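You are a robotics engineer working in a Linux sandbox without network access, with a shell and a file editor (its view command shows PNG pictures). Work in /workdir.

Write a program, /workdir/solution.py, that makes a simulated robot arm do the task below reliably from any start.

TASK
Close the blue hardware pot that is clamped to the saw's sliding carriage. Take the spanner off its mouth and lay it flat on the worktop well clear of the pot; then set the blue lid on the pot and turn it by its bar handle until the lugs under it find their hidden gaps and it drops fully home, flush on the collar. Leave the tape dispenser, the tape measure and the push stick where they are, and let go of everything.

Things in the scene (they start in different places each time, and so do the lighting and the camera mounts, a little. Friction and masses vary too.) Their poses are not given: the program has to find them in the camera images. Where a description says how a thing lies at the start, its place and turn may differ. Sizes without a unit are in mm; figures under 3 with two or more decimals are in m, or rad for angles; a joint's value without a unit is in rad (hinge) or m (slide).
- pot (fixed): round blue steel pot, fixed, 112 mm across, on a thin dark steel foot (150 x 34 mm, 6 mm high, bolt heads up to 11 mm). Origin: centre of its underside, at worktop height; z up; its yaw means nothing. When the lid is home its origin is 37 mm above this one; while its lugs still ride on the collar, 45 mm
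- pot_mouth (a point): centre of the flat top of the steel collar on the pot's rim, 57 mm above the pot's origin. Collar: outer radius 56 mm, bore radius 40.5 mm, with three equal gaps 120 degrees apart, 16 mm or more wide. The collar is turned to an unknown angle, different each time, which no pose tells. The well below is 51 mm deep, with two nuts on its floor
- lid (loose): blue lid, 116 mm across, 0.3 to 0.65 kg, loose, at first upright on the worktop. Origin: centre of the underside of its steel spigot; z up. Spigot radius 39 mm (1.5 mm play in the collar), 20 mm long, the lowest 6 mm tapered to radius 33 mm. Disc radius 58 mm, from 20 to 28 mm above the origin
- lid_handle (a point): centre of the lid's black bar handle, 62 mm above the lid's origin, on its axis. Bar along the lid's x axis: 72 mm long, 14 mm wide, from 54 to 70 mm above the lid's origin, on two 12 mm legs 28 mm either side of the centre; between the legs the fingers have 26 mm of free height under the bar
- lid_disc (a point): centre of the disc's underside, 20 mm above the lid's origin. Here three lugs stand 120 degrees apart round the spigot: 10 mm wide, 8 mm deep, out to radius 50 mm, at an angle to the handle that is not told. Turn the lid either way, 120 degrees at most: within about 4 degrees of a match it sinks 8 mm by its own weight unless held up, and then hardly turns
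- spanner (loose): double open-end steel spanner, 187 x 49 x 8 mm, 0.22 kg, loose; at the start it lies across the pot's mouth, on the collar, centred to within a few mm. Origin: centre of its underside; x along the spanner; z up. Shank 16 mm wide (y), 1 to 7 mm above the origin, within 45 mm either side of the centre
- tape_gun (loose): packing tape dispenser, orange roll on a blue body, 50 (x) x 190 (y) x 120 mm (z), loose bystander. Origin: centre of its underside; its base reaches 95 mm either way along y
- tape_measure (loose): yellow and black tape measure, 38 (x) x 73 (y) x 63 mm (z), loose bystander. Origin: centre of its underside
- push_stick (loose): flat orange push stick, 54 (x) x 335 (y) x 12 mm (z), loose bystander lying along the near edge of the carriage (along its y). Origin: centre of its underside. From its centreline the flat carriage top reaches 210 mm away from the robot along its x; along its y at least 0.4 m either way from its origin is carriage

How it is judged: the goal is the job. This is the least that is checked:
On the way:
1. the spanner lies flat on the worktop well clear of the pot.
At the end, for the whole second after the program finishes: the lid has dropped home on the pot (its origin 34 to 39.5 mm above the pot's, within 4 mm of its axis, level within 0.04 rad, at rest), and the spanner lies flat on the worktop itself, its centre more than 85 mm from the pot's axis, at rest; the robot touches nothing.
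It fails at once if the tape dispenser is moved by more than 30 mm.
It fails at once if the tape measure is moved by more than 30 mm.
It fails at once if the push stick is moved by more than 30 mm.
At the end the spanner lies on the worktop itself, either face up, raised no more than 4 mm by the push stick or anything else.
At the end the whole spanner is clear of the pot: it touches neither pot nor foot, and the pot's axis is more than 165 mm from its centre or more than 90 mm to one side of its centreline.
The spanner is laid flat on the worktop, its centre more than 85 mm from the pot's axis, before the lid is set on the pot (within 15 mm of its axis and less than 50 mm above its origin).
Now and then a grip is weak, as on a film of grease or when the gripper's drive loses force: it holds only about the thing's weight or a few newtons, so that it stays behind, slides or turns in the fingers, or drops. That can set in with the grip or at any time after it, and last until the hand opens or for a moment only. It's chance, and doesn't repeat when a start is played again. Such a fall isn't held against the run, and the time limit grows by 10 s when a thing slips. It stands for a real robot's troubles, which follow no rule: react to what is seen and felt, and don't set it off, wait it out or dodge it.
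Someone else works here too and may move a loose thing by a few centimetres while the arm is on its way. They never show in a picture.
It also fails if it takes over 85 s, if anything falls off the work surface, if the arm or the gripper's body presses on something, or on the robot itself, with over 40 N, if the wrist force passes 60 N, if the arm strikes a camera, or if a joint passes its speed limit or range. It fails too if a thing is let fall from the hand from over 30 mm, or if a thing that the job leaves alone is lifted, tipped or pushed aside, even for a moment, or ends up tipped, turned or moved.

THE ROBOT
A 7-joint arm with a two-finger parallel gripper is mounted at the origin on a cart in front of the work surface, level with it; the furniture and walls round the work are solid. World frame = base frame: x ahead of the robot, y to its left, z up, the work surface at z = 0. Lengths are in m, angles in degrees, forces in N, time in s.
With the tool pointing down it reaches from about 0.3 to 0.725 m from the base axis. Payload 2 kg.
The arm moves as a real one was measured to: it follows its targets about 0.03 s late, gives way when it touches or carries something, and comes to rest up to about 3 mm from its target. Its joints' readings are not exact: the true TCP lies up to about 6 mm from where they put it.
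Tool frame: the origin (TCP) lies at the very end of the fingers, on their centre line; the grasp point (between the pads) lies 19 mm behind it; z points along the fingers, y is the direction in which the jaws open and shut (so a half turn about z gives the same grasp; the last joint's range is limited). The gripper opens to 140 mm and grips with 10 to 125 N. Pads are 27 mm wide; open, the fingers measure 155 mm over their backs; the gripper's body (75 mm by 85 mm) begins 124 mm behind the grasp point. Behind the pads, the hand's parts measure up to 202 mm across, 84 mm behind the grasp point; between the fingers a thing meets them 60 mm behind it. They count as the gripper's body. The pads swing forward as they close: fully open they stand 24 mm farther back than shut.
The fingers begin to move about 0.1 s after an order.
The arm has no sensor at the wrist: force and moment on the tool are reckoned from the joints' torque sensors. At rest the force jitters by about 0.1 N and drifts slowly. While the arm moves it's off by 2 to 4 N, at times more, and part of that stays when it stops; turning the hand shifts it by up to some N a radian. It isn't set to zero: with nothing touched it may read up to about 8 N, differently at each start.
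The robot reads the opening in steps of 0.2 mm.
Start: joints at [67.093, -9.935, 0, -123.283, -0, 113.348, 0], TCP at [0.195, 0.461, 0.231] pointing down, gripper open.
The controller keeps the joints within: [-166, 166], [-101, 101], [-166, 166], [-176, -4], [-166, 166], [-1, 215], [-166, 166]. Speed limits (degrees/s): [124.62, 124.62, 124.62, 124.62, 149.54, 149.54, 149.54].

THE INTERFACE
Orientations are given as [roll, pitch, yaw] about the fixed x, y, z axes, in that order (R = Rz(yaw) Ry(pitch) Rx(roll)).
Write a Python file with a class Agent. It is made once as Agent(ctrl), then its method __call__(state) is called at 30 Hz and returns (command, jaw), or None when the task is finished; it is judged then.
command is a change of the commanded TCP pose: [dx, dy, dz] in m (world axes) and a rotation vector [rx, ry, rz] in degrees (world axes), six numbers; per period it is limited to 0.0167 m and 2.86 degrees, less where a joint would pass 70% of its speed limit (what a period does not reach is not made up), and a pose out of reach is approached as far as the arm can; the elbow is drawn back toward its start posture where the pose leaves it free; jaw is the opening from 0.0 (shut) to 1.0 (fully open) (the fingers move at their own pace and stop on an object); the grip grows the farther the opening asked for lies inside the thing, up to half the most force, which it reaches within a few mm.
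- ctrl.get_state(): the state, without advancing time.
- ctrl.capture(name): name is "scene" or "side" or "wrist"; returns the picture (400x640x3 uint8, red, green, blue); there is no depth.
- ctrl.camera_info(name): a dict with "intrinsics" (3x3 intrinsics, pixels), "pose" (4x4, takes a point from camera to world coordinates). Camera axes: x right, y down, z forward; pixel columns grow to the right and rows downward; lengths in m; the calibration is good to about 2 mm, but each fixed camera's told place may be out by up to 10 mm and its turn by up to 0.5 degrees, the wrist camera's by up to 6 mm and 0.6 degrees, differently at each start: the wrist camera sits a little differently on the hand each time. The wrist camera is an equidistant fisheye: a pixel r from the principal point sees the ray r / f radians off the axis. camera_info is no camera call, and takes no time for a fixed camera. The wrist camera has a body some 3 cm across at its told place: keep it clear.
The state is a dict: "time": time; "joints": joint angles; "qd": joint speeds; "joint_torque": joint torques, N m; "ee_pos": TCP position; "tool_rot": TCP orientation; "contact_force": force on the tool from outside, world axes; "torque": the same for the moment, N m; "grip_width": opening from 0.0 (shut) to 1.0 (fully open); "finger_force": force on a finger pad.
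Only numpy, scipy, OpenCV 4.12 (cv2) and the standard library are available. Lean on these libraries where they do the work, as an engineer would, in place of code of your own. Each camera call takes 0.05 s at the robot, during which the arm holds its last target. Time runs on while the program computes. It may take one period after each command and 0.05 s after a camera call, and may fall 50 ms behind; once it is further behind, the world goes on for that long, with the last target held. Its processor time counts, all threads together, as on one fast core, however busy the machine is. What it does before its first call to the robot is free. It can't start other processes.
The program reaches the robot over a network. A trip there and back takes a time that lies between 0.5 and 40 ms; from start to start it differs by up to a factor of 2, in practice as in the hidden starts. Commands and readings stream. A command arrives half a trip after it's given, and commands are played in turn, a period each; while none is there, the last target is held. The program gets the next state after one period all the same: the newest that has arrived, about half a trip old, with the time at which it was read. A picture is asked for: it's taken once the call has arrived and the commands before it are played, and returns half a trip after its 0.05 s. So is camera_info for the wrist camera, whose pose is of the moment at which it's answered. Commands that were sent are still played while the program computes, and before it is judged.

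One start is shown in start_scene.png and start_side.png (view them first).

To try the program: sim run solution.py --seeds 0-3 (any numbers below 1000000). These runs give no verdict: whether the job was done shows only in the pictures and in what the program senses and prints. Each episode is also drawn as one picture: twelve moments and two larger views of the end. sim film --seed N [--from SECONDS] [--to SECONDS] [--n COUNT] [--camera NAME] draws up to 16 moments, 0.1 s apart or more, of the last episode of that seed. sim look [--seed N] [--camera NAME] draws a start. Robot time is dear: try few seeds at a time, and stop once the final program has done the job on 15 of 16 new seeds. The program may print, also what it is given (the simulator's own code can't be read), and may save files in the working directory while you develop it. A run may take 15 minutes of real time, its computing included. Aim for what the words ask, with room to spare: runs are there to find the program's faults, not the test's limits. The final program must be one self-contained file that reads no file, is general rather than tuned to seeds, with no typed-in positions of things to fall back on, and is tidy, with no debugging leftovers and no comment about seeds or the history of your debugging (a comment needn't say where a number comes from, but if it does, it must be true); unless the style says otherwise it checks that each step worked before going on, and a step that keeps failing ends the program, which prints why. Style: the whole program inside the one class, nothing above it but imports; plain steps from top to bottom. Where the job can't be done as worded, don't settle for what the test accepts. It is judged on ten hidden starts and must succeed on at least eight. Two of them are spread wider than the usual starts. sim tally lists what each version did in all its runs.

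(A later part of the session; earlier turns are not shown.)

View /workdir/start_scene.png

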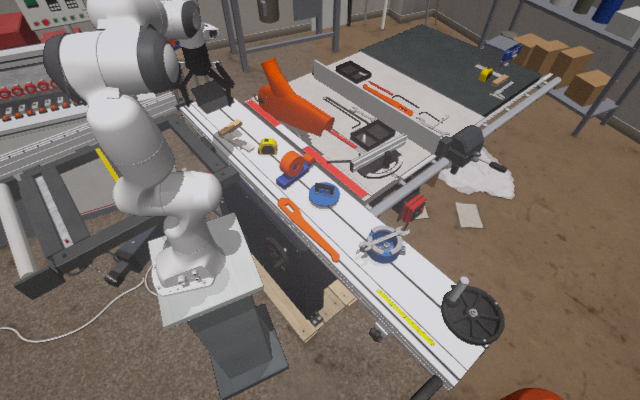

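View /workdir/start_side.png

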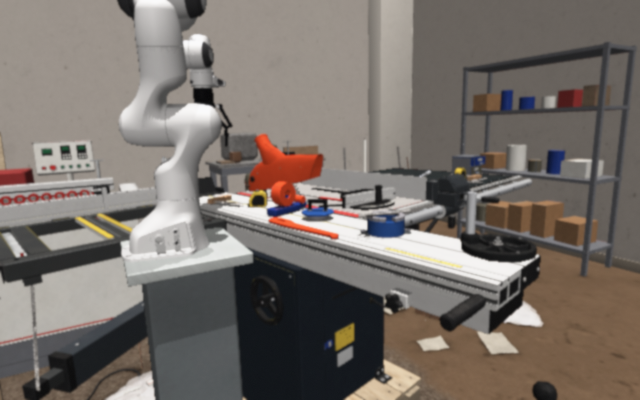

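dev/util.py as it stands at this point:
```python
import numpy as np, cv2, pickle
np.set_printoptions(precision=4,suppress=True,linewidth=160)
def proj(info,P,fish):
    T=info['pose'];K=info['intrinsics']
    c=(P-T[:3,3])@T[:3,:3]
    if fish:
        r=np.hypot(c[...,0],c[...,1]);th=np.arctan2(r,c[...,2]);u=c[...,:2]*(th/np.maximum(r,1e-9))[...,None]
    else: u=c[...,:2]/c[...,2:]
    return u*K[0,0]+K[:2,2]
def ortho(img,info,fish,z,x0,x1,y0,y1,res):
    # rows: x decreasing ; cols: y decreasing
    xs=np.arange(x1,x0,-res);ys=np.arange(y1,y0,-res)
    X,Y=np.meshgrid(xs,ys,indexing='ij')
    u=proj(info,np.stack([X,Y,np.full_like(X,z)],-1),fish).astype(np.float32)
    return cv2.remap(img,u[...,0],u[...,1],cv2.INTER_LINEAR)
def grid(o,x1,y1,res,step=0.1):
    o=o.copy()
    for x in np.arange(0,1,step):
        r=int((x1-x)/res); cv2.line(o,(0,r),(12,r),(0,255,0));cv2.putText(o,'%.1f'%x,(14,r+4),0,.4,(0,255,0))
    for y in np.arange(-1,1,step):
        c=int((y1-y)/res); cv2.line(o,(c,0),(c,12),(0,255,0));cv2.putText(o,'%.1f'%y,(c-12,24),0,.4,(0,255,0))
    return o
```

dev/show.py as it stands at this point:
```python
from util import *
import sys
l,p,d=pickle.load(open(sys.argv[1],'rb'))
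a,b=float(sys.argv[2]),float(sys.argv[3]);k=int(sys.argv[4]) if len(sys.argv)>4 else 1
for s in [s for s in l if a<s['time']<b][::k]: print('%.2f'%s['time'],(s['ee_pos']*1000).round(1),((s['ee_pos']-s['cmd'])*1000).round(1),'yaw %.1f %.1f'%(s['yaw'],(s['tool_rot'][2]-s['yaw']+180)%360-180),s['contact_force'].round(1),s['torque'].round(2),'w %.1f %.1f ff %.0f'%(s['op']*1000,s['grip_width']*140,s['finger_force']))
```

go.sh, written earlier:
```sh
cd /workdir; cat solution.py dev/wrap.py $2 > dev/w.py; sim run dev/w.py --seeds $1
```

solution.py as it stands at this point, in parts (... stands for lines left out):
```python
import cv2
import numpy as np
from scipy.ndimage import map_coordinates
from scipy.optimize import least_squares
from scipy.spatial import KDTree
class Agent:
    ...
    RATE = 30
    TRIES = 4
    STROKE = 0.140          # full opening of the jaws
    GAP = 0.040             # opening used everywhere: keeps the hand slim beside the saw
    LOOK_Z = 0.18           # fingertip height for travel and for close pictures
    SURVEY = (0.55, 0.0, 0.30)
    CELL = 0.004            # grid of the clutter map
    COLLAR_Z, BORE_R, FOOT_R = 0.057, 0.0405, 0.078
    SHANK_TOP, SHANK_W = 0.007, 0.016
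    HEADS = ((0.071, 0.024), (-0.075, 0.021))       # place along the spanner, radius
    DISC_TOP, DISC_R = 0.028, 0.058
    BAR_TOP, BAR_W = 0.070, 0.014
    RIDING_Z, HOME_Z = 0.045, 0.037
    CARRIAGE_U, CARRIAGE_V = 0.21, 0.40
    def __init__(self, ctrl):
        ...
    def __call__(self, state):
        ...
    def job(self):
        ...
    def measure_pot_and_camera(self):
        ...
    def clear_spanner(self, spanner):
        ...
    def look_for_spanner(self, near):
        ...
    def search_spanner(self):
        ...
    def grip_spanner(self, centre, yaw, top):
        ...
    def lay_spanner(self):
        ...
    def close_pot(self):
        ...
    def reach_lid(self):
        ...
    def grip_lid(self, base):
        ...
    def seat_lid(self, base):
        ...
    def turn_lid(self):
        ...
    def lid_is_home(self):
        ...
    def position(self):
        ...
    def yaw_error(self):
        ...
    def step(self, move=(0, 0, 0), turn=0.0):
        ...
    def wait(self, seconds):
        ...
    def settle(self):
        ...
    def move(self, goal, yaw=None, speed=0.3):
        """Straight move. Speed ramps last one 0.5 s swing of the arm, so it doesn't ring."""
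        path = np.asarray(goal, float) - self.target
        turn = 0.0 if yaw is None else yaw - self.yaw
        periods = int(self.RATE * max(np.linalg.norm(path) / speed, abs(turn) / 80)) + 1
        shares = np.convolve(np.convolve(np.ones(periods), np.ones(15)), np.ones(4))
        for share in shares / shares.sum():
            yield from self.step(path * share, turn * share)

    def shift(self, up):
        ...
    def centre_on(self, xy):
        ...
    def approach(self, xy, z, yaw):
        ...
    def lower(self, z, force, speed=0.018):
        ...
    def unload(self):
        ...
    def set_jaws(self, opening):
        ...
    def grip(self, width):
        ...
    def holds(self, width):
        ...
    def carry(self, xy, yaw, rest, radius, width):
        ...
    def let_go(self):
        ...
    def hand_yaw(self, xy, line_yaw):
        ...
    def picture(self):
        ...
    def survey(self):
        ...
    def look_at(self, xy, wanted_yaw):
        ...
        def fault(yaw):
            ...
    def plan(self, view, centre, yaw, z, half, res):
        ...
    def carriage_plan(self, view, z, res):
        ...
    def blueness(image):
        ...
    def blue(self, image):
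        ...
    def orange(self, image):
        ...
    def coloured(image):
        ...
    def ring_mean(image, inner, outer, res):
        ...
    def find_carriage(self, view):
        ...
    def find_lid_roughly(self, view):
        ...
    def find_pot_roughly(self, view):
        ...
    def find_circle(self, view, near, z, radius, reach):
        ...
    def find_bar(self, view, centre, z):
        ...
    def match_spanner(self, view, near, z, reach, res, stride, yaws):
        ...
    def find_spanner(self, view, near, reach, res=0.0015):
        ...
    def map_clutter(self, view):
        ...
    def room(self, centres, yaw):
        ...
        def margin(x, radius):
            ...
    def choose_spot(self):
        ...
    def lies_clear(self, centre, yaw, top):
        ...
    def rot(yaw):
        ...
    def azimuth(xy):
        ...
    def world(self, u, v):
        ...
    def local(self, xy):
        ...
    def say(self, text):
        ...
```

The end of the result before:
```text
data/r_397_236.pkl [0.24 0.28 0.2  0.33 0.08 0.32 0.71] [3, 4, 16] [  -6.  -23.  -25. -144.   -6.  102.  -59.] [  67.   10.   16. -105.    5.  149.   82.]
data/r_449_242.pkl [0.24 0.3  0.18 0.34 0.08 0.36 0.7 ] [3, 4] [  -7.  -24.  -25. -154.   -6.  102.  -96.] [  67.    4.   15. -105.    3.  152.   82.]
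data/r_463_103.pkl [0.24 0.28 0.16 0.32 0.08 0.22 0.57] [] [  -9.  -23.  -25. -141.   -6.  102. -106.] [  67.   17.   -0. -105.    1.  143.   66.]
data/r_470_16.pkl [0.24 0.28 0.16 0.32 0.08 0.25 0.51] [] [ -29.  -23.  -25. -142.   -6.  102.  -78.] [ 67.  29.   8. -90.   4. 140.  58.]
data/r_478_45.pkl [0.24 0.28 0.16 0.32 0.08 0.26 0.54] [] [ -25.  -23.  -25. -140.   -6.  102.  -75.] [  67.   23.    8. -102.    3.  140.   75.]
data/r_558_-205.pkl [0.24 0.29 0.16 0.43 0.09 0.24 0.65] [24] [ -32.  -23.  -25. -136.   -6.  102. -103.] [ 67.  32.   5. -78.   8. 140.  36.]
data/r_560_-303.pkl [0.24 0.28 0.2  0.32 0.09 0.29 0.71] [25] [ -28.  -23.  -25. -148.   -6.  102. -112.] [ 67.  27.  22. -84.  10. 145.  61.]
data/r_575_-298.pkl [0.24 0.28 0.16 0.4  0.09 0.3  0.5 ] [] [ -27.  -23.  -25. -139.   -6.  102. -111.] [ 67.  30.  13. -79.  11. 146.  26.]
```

```bash
cd /workdir; python3 - <<'E'
s=open('solution.py').read()
a="        periods = int(self.RATE * max(np.linalg.norm(path) / speed, abs(turn) / 80)) + 1\n"
assert a in s
s=s.replace(a,"""        wrist_turn = turn - (self.azimuth(goal) - self.azimuth(self.target))
        periods = int(self.RATE * max(np.linalg.norm(path) / speed, abs(turn) / 80, abs(wrist_turn) / 80)) + 1
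""")
open('solution.py','w').write(s)
E
cat > dev/inj.py <<'E'

_B=Agent
class Agent(_B):
    PLAN=PLAN_
    def carry(s,xy,yaw,rest,radius,width):
        key='sp' if width==s.SHANK_W else 'lid'
        f=s.PLAN.pop(key,None); p0=s.target.copy(); n=None
        g=super().carry(xy,yaw,rest,radius,width)
        while True:
            try: c,j=next(g)
            except StopIteration as e: return e.value
            if f is not None and n is None:
                if (f<0 and s.target[2]-p0[2]>-f) or (f>0 and np.linalg.norm(s.target[:2]-p0[:2])>f*np.linalg.norm(xy-p0[:2])):
                    n=0; s.say('  . INJECT drop '+key)
            if n is not None and n<9: n+=1; j=.021/.14
            yield c,j
E
(echo "PLAN_={'sp':.5,'lid':.45}"; cat dev/inj.py) > dev/iA.py; (echo "PLAN_={'sp':.15,'lid':.85}"; cat dev/inj.py) > dev/iB.py
sh dev/go.sh 8 dev/iA.py; sh dev/go.sh 9 dev/iB.py
```

```text
seed 8: ran (54.99 s, 0.2 s of it while the program computed)
  peaks (forces smoothed over 0.04 s; joint_speed as a share of its limit): {'wrist_N': 9.35, 'joint_speed': 0.53}; upsets: ['lid was moved 16 mm at 16.4 s']
  printed:
      4.3 s    . circle r40 z0.057 [0.4378 0.2342] off [-7.6 -3.2]
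      7.2 s    . circle r40 z0.057 [0.436 0.237] off [-1.8  2.8]
      7.2 s    . spanner 0.28 [0.4309 0.2231] 292 0.007
      7.2 s    . spanner 0.62 [0.4356 0.2351] 273 0.064
     10.2 s    . touch [0.4357 0.2351 0.0663] aim 0.0390 F [-0.6 -1.6 11.4] w -0.0
     13.6 s    . spot (array([ 0.5445437 , -0.29368263]), np.float64(-17.000000000000057)) room 0.052 camerr [-0.0017 -0.0005] zerr 0.0022553190969806375 depth 0.0085 pot uv [0.136 0.231]
     16.1 s    . INJECT drop sp
     17.8 s  the load has slipped out
     20.5 s    . spanner 0.63 [ 0.5015 -0.0838] 223 0.007
     21.6 s    . spanner 0.56 [ 0.4997 -0.0868] 222 0.007
     21.6 s  the spanner lies clear
     23.8 s    . circle r58 z0.028 [ 0.5671 -0.1447] off [ 7.1 12.7]
     25.9 s    . circle r58 z0.028 [ 0.5673 -0.1446] off [0.2 0.1]
     30.6 s    . INJECT drop lid
     32.0 s  the load has slipped out
     33.3 s  the lid is not home yet
     34.8 s    . circle r58 z0.028 None off None
     38.4 s    . circle r58 z0.073 None off None
     41.7 s    . circle r58 z0.073 None off None
     45.1 s    . circle r58 z0.073 None off None
     48.5 s    . circle r58 z0.073 None off None
     51.9 s    . circle r58 z0.073 None off None
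    Stopped: cannot measure the lid
    /workdir/dev/data/r_436_235.pkl
seed 8 drawn, picture: /workdir/pics/film_26_8.png
1 run
seed 9: ran (62.2 s, 0.45 s of it while the program computed)
  peaks (forces smoothed over 0.04 s; joint_speed as a share of its limit): {'wrist_N': 17.04, 'joint_speed': 0.54}; upsets: ['lid was moved 22 mm at 20.4 s']
  printed:
      4.2 s    . circle r40 z0.057 [ 0.5535 -0.1799] off [ -1.  -10.2]
      7.1 s    . circle r40 z0.057 [ 0.5476 -0.1853] off [-6.  -5.4]
      7.1 s    . spanner 0.36 [ 0.5346 -0.1812] 65 0.007
      7.1 s    . spanner 0.68 [ 0.5526 -0.1883] 227 0.064
     10.1 s    . touch [ 0.5523 -0.187   0.068 ] aim 0.0390 F [-3.4 -1.   6.7] w 0.0
     13.5 s    . spot (array([ 0.5428975, -0.3312432]), np.float64(7.0)) room 0.050 camerr [ 0.0019 -0.0037] zerr 0.004041351898682252 depth 0.0087 pot uv [ 0.138 -0.207]
     14.8 s    . INJECT drop sp
     15.9 s  the load has slipped out
     18.6 s    . spanner 0.65 [ 0.5647 -0.2796] 193 0.007
     18.6 s    . spanner 0.36 [ 0.5825 -0.2186] 36 0.064
     18.6 s  the spanner lies clear
     20.8 s    . circle r58 z0.028 [0.4811 0.04  ] off [-16.5 -14.1]
     21.9 s    . circle r58 z0.028 [0.4812 0.0398] off [ 0.1 -0.2]
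     23.8 s    . circle r58 z0.028 [0.4817 0.0402] off [0.5 0.4]
     28.4 s    . INJECT drop lid
     29.1 s  the load has slipped out
     30.4 s  the lid is not home yet
     31.8 s    . circle r58 z0.073 [ 0.5514 -0.1826] off [  7.6 -16.7]
     33.7 s    . circle r58 z0.073 [ 0.552  -0.1825] off [0.6 0. ]
     36.7 s    . touch [ 0.551  -0.1824  0.0942] aim 0.0745 F [-7.9 -1.6 13. ] w 11.2
     41.3 s  the lid turned 101 deg and the hand sank 8.0 mm
     45.5 s    . touch [ 0.5511 -0.1818  0.1097] aim 0.1030 F [-6.8  0.1  7.5] w 0.0
     45.5 s  the bar stands -1.3 mm from its home height
     49.0 s    . spanner 0.65 [ 0.5656 -0.281 ] 194 0.007
     49.0 s    . spanner 0.26 [ 0.5488 -0.1934] 249 0.064
     54.1 s    . touch [ 0.5657 -0.2811  0.0102] aim -0.0180 F [-4.7 -1.4 10. ] w 0.0
     56.4 s    . touch [ 0.5656 -0.281   0.013 ] aim 0.0012 F [-3.8 -2.3  6.8] w 40.0
     57.4 s  the grip missed
     60.6 s    . spanner 0.65 [ 0.565  -0.2806] 194 0.007
     60.6 s    . spanner 0.29 [ 0.4971 -0.1472] 251 0.064
     60.6 s  the spanner lies clear
     60.6 s  done: the lid is home and the spanner lies clear
    /workdir/dev/data/r_551_-183.pkl
seed 9 drawn, picture: /workdir/pics/film_27_9.png
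1 run
```

View /workdir/pics/film_26_8.png

View /workdir/pics/film_27_9.png

```bash
cd /workdir/dev; python3 -c "
from util import *
l,p,d=pickle.load(open('data/r_436_235.pkl','rb'))
l,q,d=pickle.load(open('data/r_551_-183.pkl','rb'))
print([x[0] for x in p],[x[0] for x in q])
a=[x[1] for x in p[7:10]+[q[3]]+q[-4:-2]]
cv2.imwrite('../m.png',np.vstack([np.hstack(a[i:i+2]) for i in (0,2,4)])[...,::-1])"; python3 show.py data/r_551_-183.pkl 53.8 57.6 3
```

View /workdir/m.png

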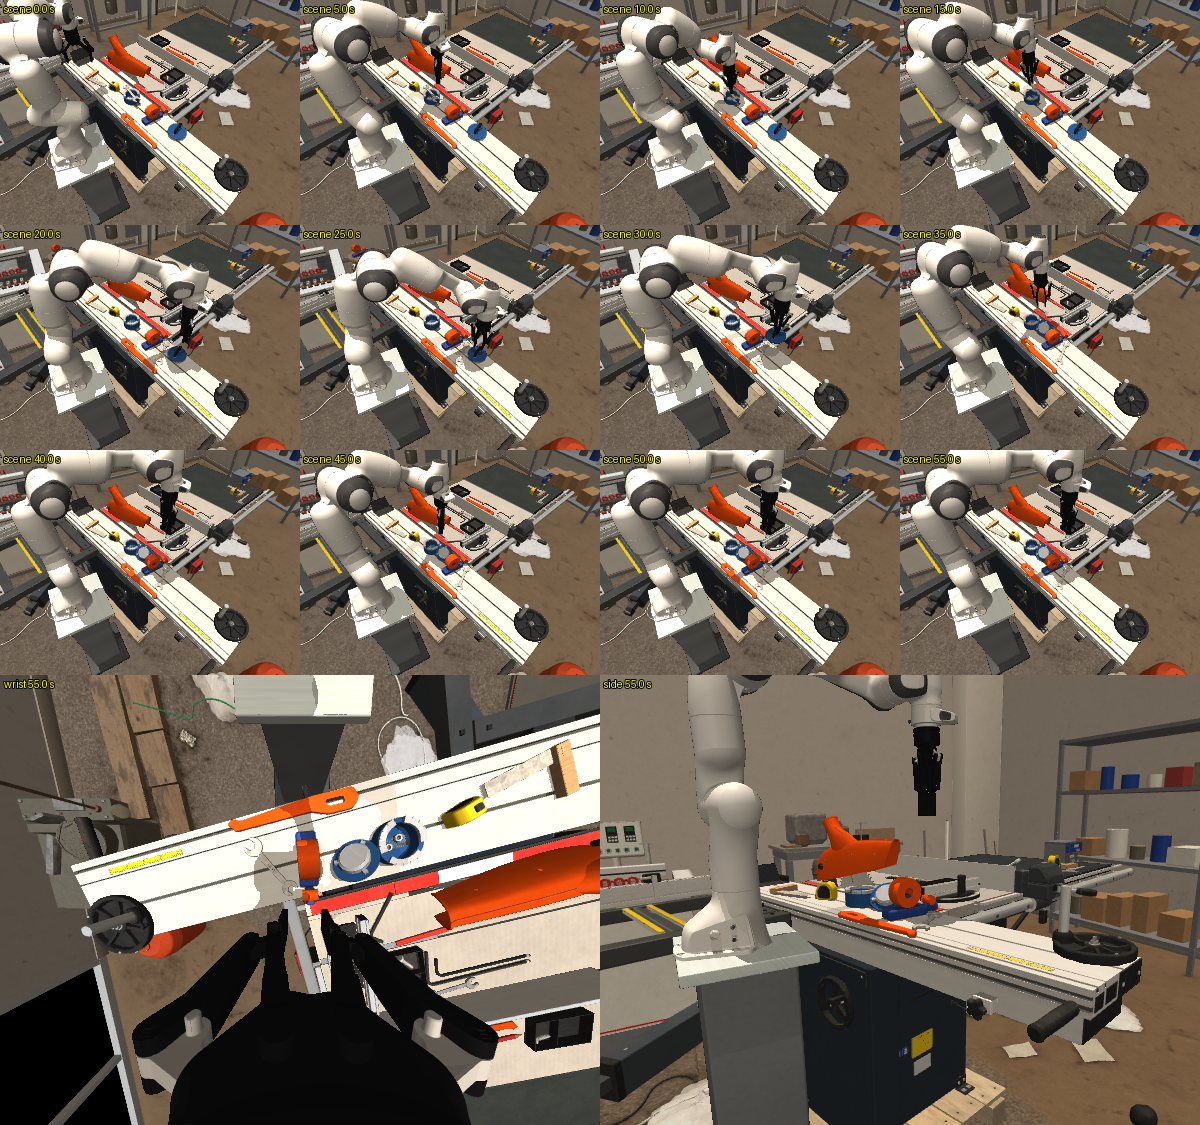

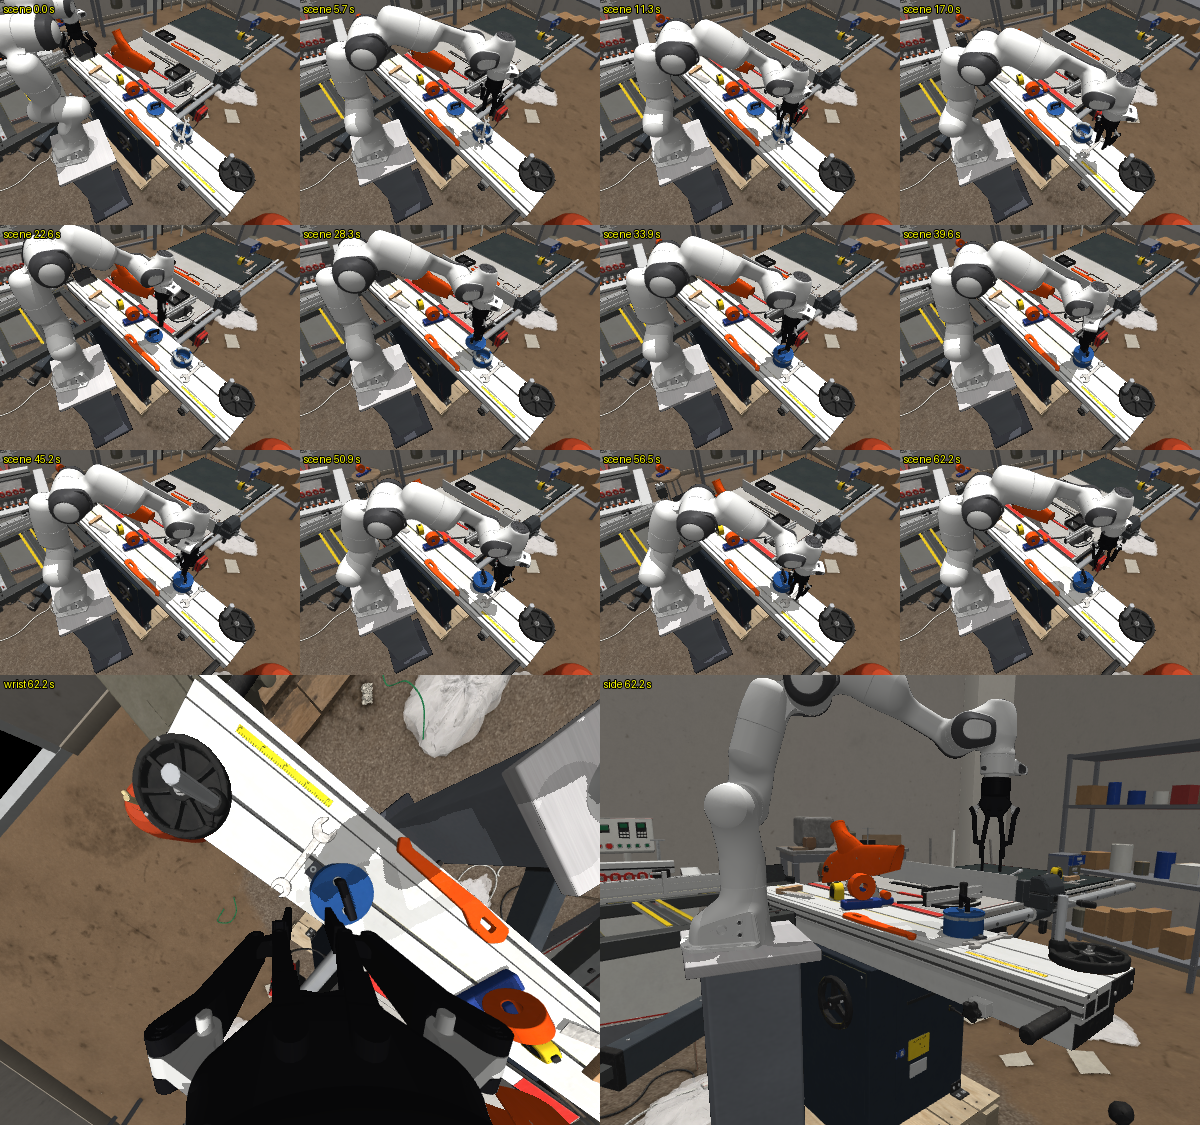

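```text
[2.3083, 4.3333, 7.15, 20.5167, 21.575, 23.7917, 25.875, 34.8333, 36.65, 38.3667, 40.025, 41.7417, 43.3917, 45.1167, 46.7667, 48.4833, 50.1417, 51.8583, 53.5083] [2.3167, 4.2417, 7.0583, 18.65, 20.75, 21.925, 23.775, 31.7917, 33.675, 48.9917, 60.5583]
53.83 [ 565.8 -281.1   10.5] [-0.1  0.1  2.8] yaw 14.0 -0.1 [-2.1 -2.8 -0.8] [-0.01 -0.17  0.32] w 0.0 0.0 ff 0
53.92 [ 565.8 -281.1   10.3] [-0.1  0.1  4.4] yaw 14.0 -0.1 [-3.7 -1.8  4.5] [0.21 0.22 0.31] w 0.0 0.0 ff 3
54.02 [ 565.7 -281.1   10.2] [-0.1  0.1  6.1] yaw 14.0 -0.1 [-4.3 -1.5  8. ] [0.33 0.42 0.31] w 0.0 0.0 ff 5
54.12 [ 565.7 -281.1   10.2] [-0.1  0.1  6.1] yaw 14.0 -0.1 [-4.7 -1.4 10. ] [0.4  0.57 0.31] w 0.0 0.0 ff 5
54.23 [ 565.7 -281.1   10.2] [-0.1  0.1  5. ] yaw 14.0 -0.1 [-5.  -1.2 10.9] [0.45 0.67 0.31] w 0.0 0.0 ff 6
54.33 [ 565.8 -281.1   10.3] [-0.1  0.1  2.4] yaw 14.0 -0.1 [-4.5 -1.5  6.8] [0.33 0.44 0.31] w 0.0 0.0 ff 4
54.42 [ 565.8 -281.1   10.4] [-0.   0.1 -0.3] yaw 14.0 -0.1 [-3.4 -1.8  1.5] [0.13 0.09 0.29] w 0.0 0.0 ff 1
54.52 [ 566.  -281.1   10.8] [ 0.2  0.1 -2.7] yaw 14.0 -0.1 [-2.1 -2.  -1.5] [ 0.05 -0.09  0.25] w 0.0 0.0 ff 0
54.62 [ 566.8 -281.5   13.1] [ 1.  -0.3 -3.2] yaw 14.0 -0.1 [-3.8 -2.5 -1.2] [ 0.06 -0.18  0.38] w 0.0 0.0 ff 0
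54.73 [ 566.6 -281.5   16.8] [ 0.8 -0.3 -1.3] yaw 14.0 -0.1 [-1.4 -2.9 -1.6] [ 0.03 -0.15  0.32] w 0.0 0.0 ff 0
54.83 [ 566.4 -281.3   18.9] [ 0.6 -0.1  0.7] yaw 14.0 -0.1 [-2.8 -2.7 -1.5] [ 0.04 -0.19  0.36] w 6.0 0.0 ff 0
54.92 [ 566.2 -281.3   18.7] [ 0.4 -0.1  0.4] yaw 14.0 -0.1 [-2.6 -2.3 -2.2] [ 0.02 -0.19  0.32] w 15.0 2.6 ff 0
55.02 [ 566.2 -281.3   18.6] [ 0.3 -0.1  0.4] yaw 14.0 -0.1 [-2.4 -2.7 -2.1] [ 0.02 -0.18  0.34] w 24.0 11.6 ff 0
55.12 [ 566.2 -281.2   18.6] [ 0.3 -0.   0.4] yaw 14.0 -0.1 [-2.2 -2.8 -2.1] [ 0.03 -0.2   0.35] w 33.0 20.6 ff 0
55.23 [ 566.2 -281.2   18.6] [ 0.3 -0.   0.4] yaw 14.0 -0.1 [-2.4 -2.7 -2. ] [ 0.02 -0.19  0.33] w 40.0 29.6 ff 0
55.33 [ 566.2 -281.2   18.6] [ 0.3 -0.   0.4] yaw 14.0 -0.1 [-2.3 -2.8 -2. ] [ 0.03 -0.18  0.35] w 40.0 38.6 ff 0
55.42 [ 566.2 -281.2   18.6] [ 0.3 -0.   0.4] yaw 14.0 -0.1 [-2.  -2.8 -2. ] [ 0.03 -0.17  0.35] w 40.0 40.0 ff 0
55.52 [ 566.1 -281.2   18.5] [ 0.3 -0.   0.3] yaw 14.0 -0.1 [-2.  -2.7 -1.9] [ 0.03 -0.17  0.31] w 40.0 40.0 ff 0
55.62 [ 566.2 -281.2   18.5] [ 0.3 -0.   0.6] yaw 14.0 -0.1 [-2.2 -2.7 -1.7] [ 0.04 -0.17  0.32] w 40.0 40.0 ff 0
55.73 [ 566.1 -281.2   18.4] [0.2 0.  1.3] yaw 14.0 -0.1 [-1.9 -2.6 -1.5] [ 0.04 -0.15  0.31] w 40.0 40.0 ff 0
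55.83 [ 565.8 -281.    17.7] [-0.1  0.2  1.7] yaw 14.0 -0.1 [-2.1 -2.2 -1.3] [ 0.04 -0.14  0.28] w 40.0 40.0 ff 0
55.92 [ 565.2 -280.8   16.2] [-0.6  0.4  1.9] yaw 14.0 -0.1 [-2.3 -3.9 -1.2] [ 0.11 -0.1   0.44] w 40.0 40.0 ff 0
56.02 [ 565.4 -280.8   14.4] [-0.4  0.4  1.9] yaw 14.0 -0.1 [-2.7 -2.2 -0.9] [ 0.05 -0.13  0.31] w 40.0 40.0 ff 0
56.12 [ 565.6 -281.    13.2] [-0.2  0.3  2.4] yaw 14.0 -0.1 [-4.7 -1.1  4. ] [0.41 0.73 0.33] w 40.0 40.0 ff 2
56.23 [ 565.6 -281.    13.1] [-0.2  0.2  4.2] yaw 14.0 -0.1 [-3.6 -1.8  4.3] [0.4  0.32 0.34] w 40.0 40.0 ff 3
56.33 [ 565.6 -280.9   13. ] [-0.2  0.3  4.7] yaw 14.0 -0.1 [-3.9 -2.5  6.7] [0.4  0.39 0.39] w 40.0 40.0 ff 4
56.42 [ 565.6 -281.    13. ] [-0.3  0.2  2.9] yaw 14.0 -0.1 [-3.6 -2.3  6.6] [0.4  0.37 0.37] w 40.0 40.0 ff 4
56.52 [ 565.7 -281.1   13.1] [-0.2  0.1  0.5] yaw 14.0 -0.1 [-3.7 -2.3  2.7] [0.35 0.39 0.38] w 40.0 40.0 ff 2
56.62 [ 565.8 -281.1   13.3] [-0.1  0.1 -0.2] yaw 14.0 -0.1 [-2.7 -2.8 -1.3] [ 0.04 -0.14  0.36] w 40.0 40.0 ff 0
56.73 [ 565.8 -281.1   13.3] [-0.1  0.1 -0.2] yaw 14.0 -0.1 [-3.1 -2.6 -1.3] [ 0.06 -0.13  0.36] w 34.0 40.0 ff 0
56.83 [ 565.8 -280.5   13.4] [-0.1  0.7 -0.1] yaw 14.0 -0.1 [-4.4  0.7  2.5] [1.21 0.55 0.31] w 25.0 37.5 ff 2
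56.92 [ 566.2 -279.4   13.9] [0.4 1.9 0.5] yaw 14.0 -0.1 [-1.3 -2.9 -1.7] [ 0.13 -0.16  0.37] w 16.0 28.4 ff 0
57.02 [ 565.9 -280.7   14. ] [0.1 0.5 0.5] yaw 14.0 -0.1 [-2.6 -2.5 -1.4] [-0.   -0.12  0.31] w 7.0 19.4 ff 0
57.12 [ 565.8 -281.    14. ] [-0.1  0.2  0.5] yaw 14.0 -0.1 [-2.5 -2.7 -0.8] [ 0.06 -0.08  0.34] w 0.0 10.4 ff 0
57.23 [ 565.9 -280.7   14. ] [0.  0.5 0.5] yaw 14.0 -0.1 [-2.5 -3.  -0.5] [ 0.09 -0.08  0.37] w 0.0 1.4 ff 0
57.33 [ 565.9 -280.7   14. ] [0.  0.5 0.5] yaw 14.0 -0.1 [-2.3 -3.1 -0.5] [ 0.1  -0.05  0.36] w 0.0 0.0 ff 0
57.42 [ 565.9 -280.8   14. ] [0.  0.4 0.5] yaw 14.0 -0.1 [-2.7 -3.1 -0.6] [ 0.09 -0.06  0.38] w 0.0 0.0 ff 0
57.52 [ 565.8 -280.9   14. ] [-0.   0.4  0.5] yaw 14.0 -0.1 [-2.7 -3.2 -0.4] [ 0.12 -0.05  0.41] w 9.0 0.0 ff 0
```

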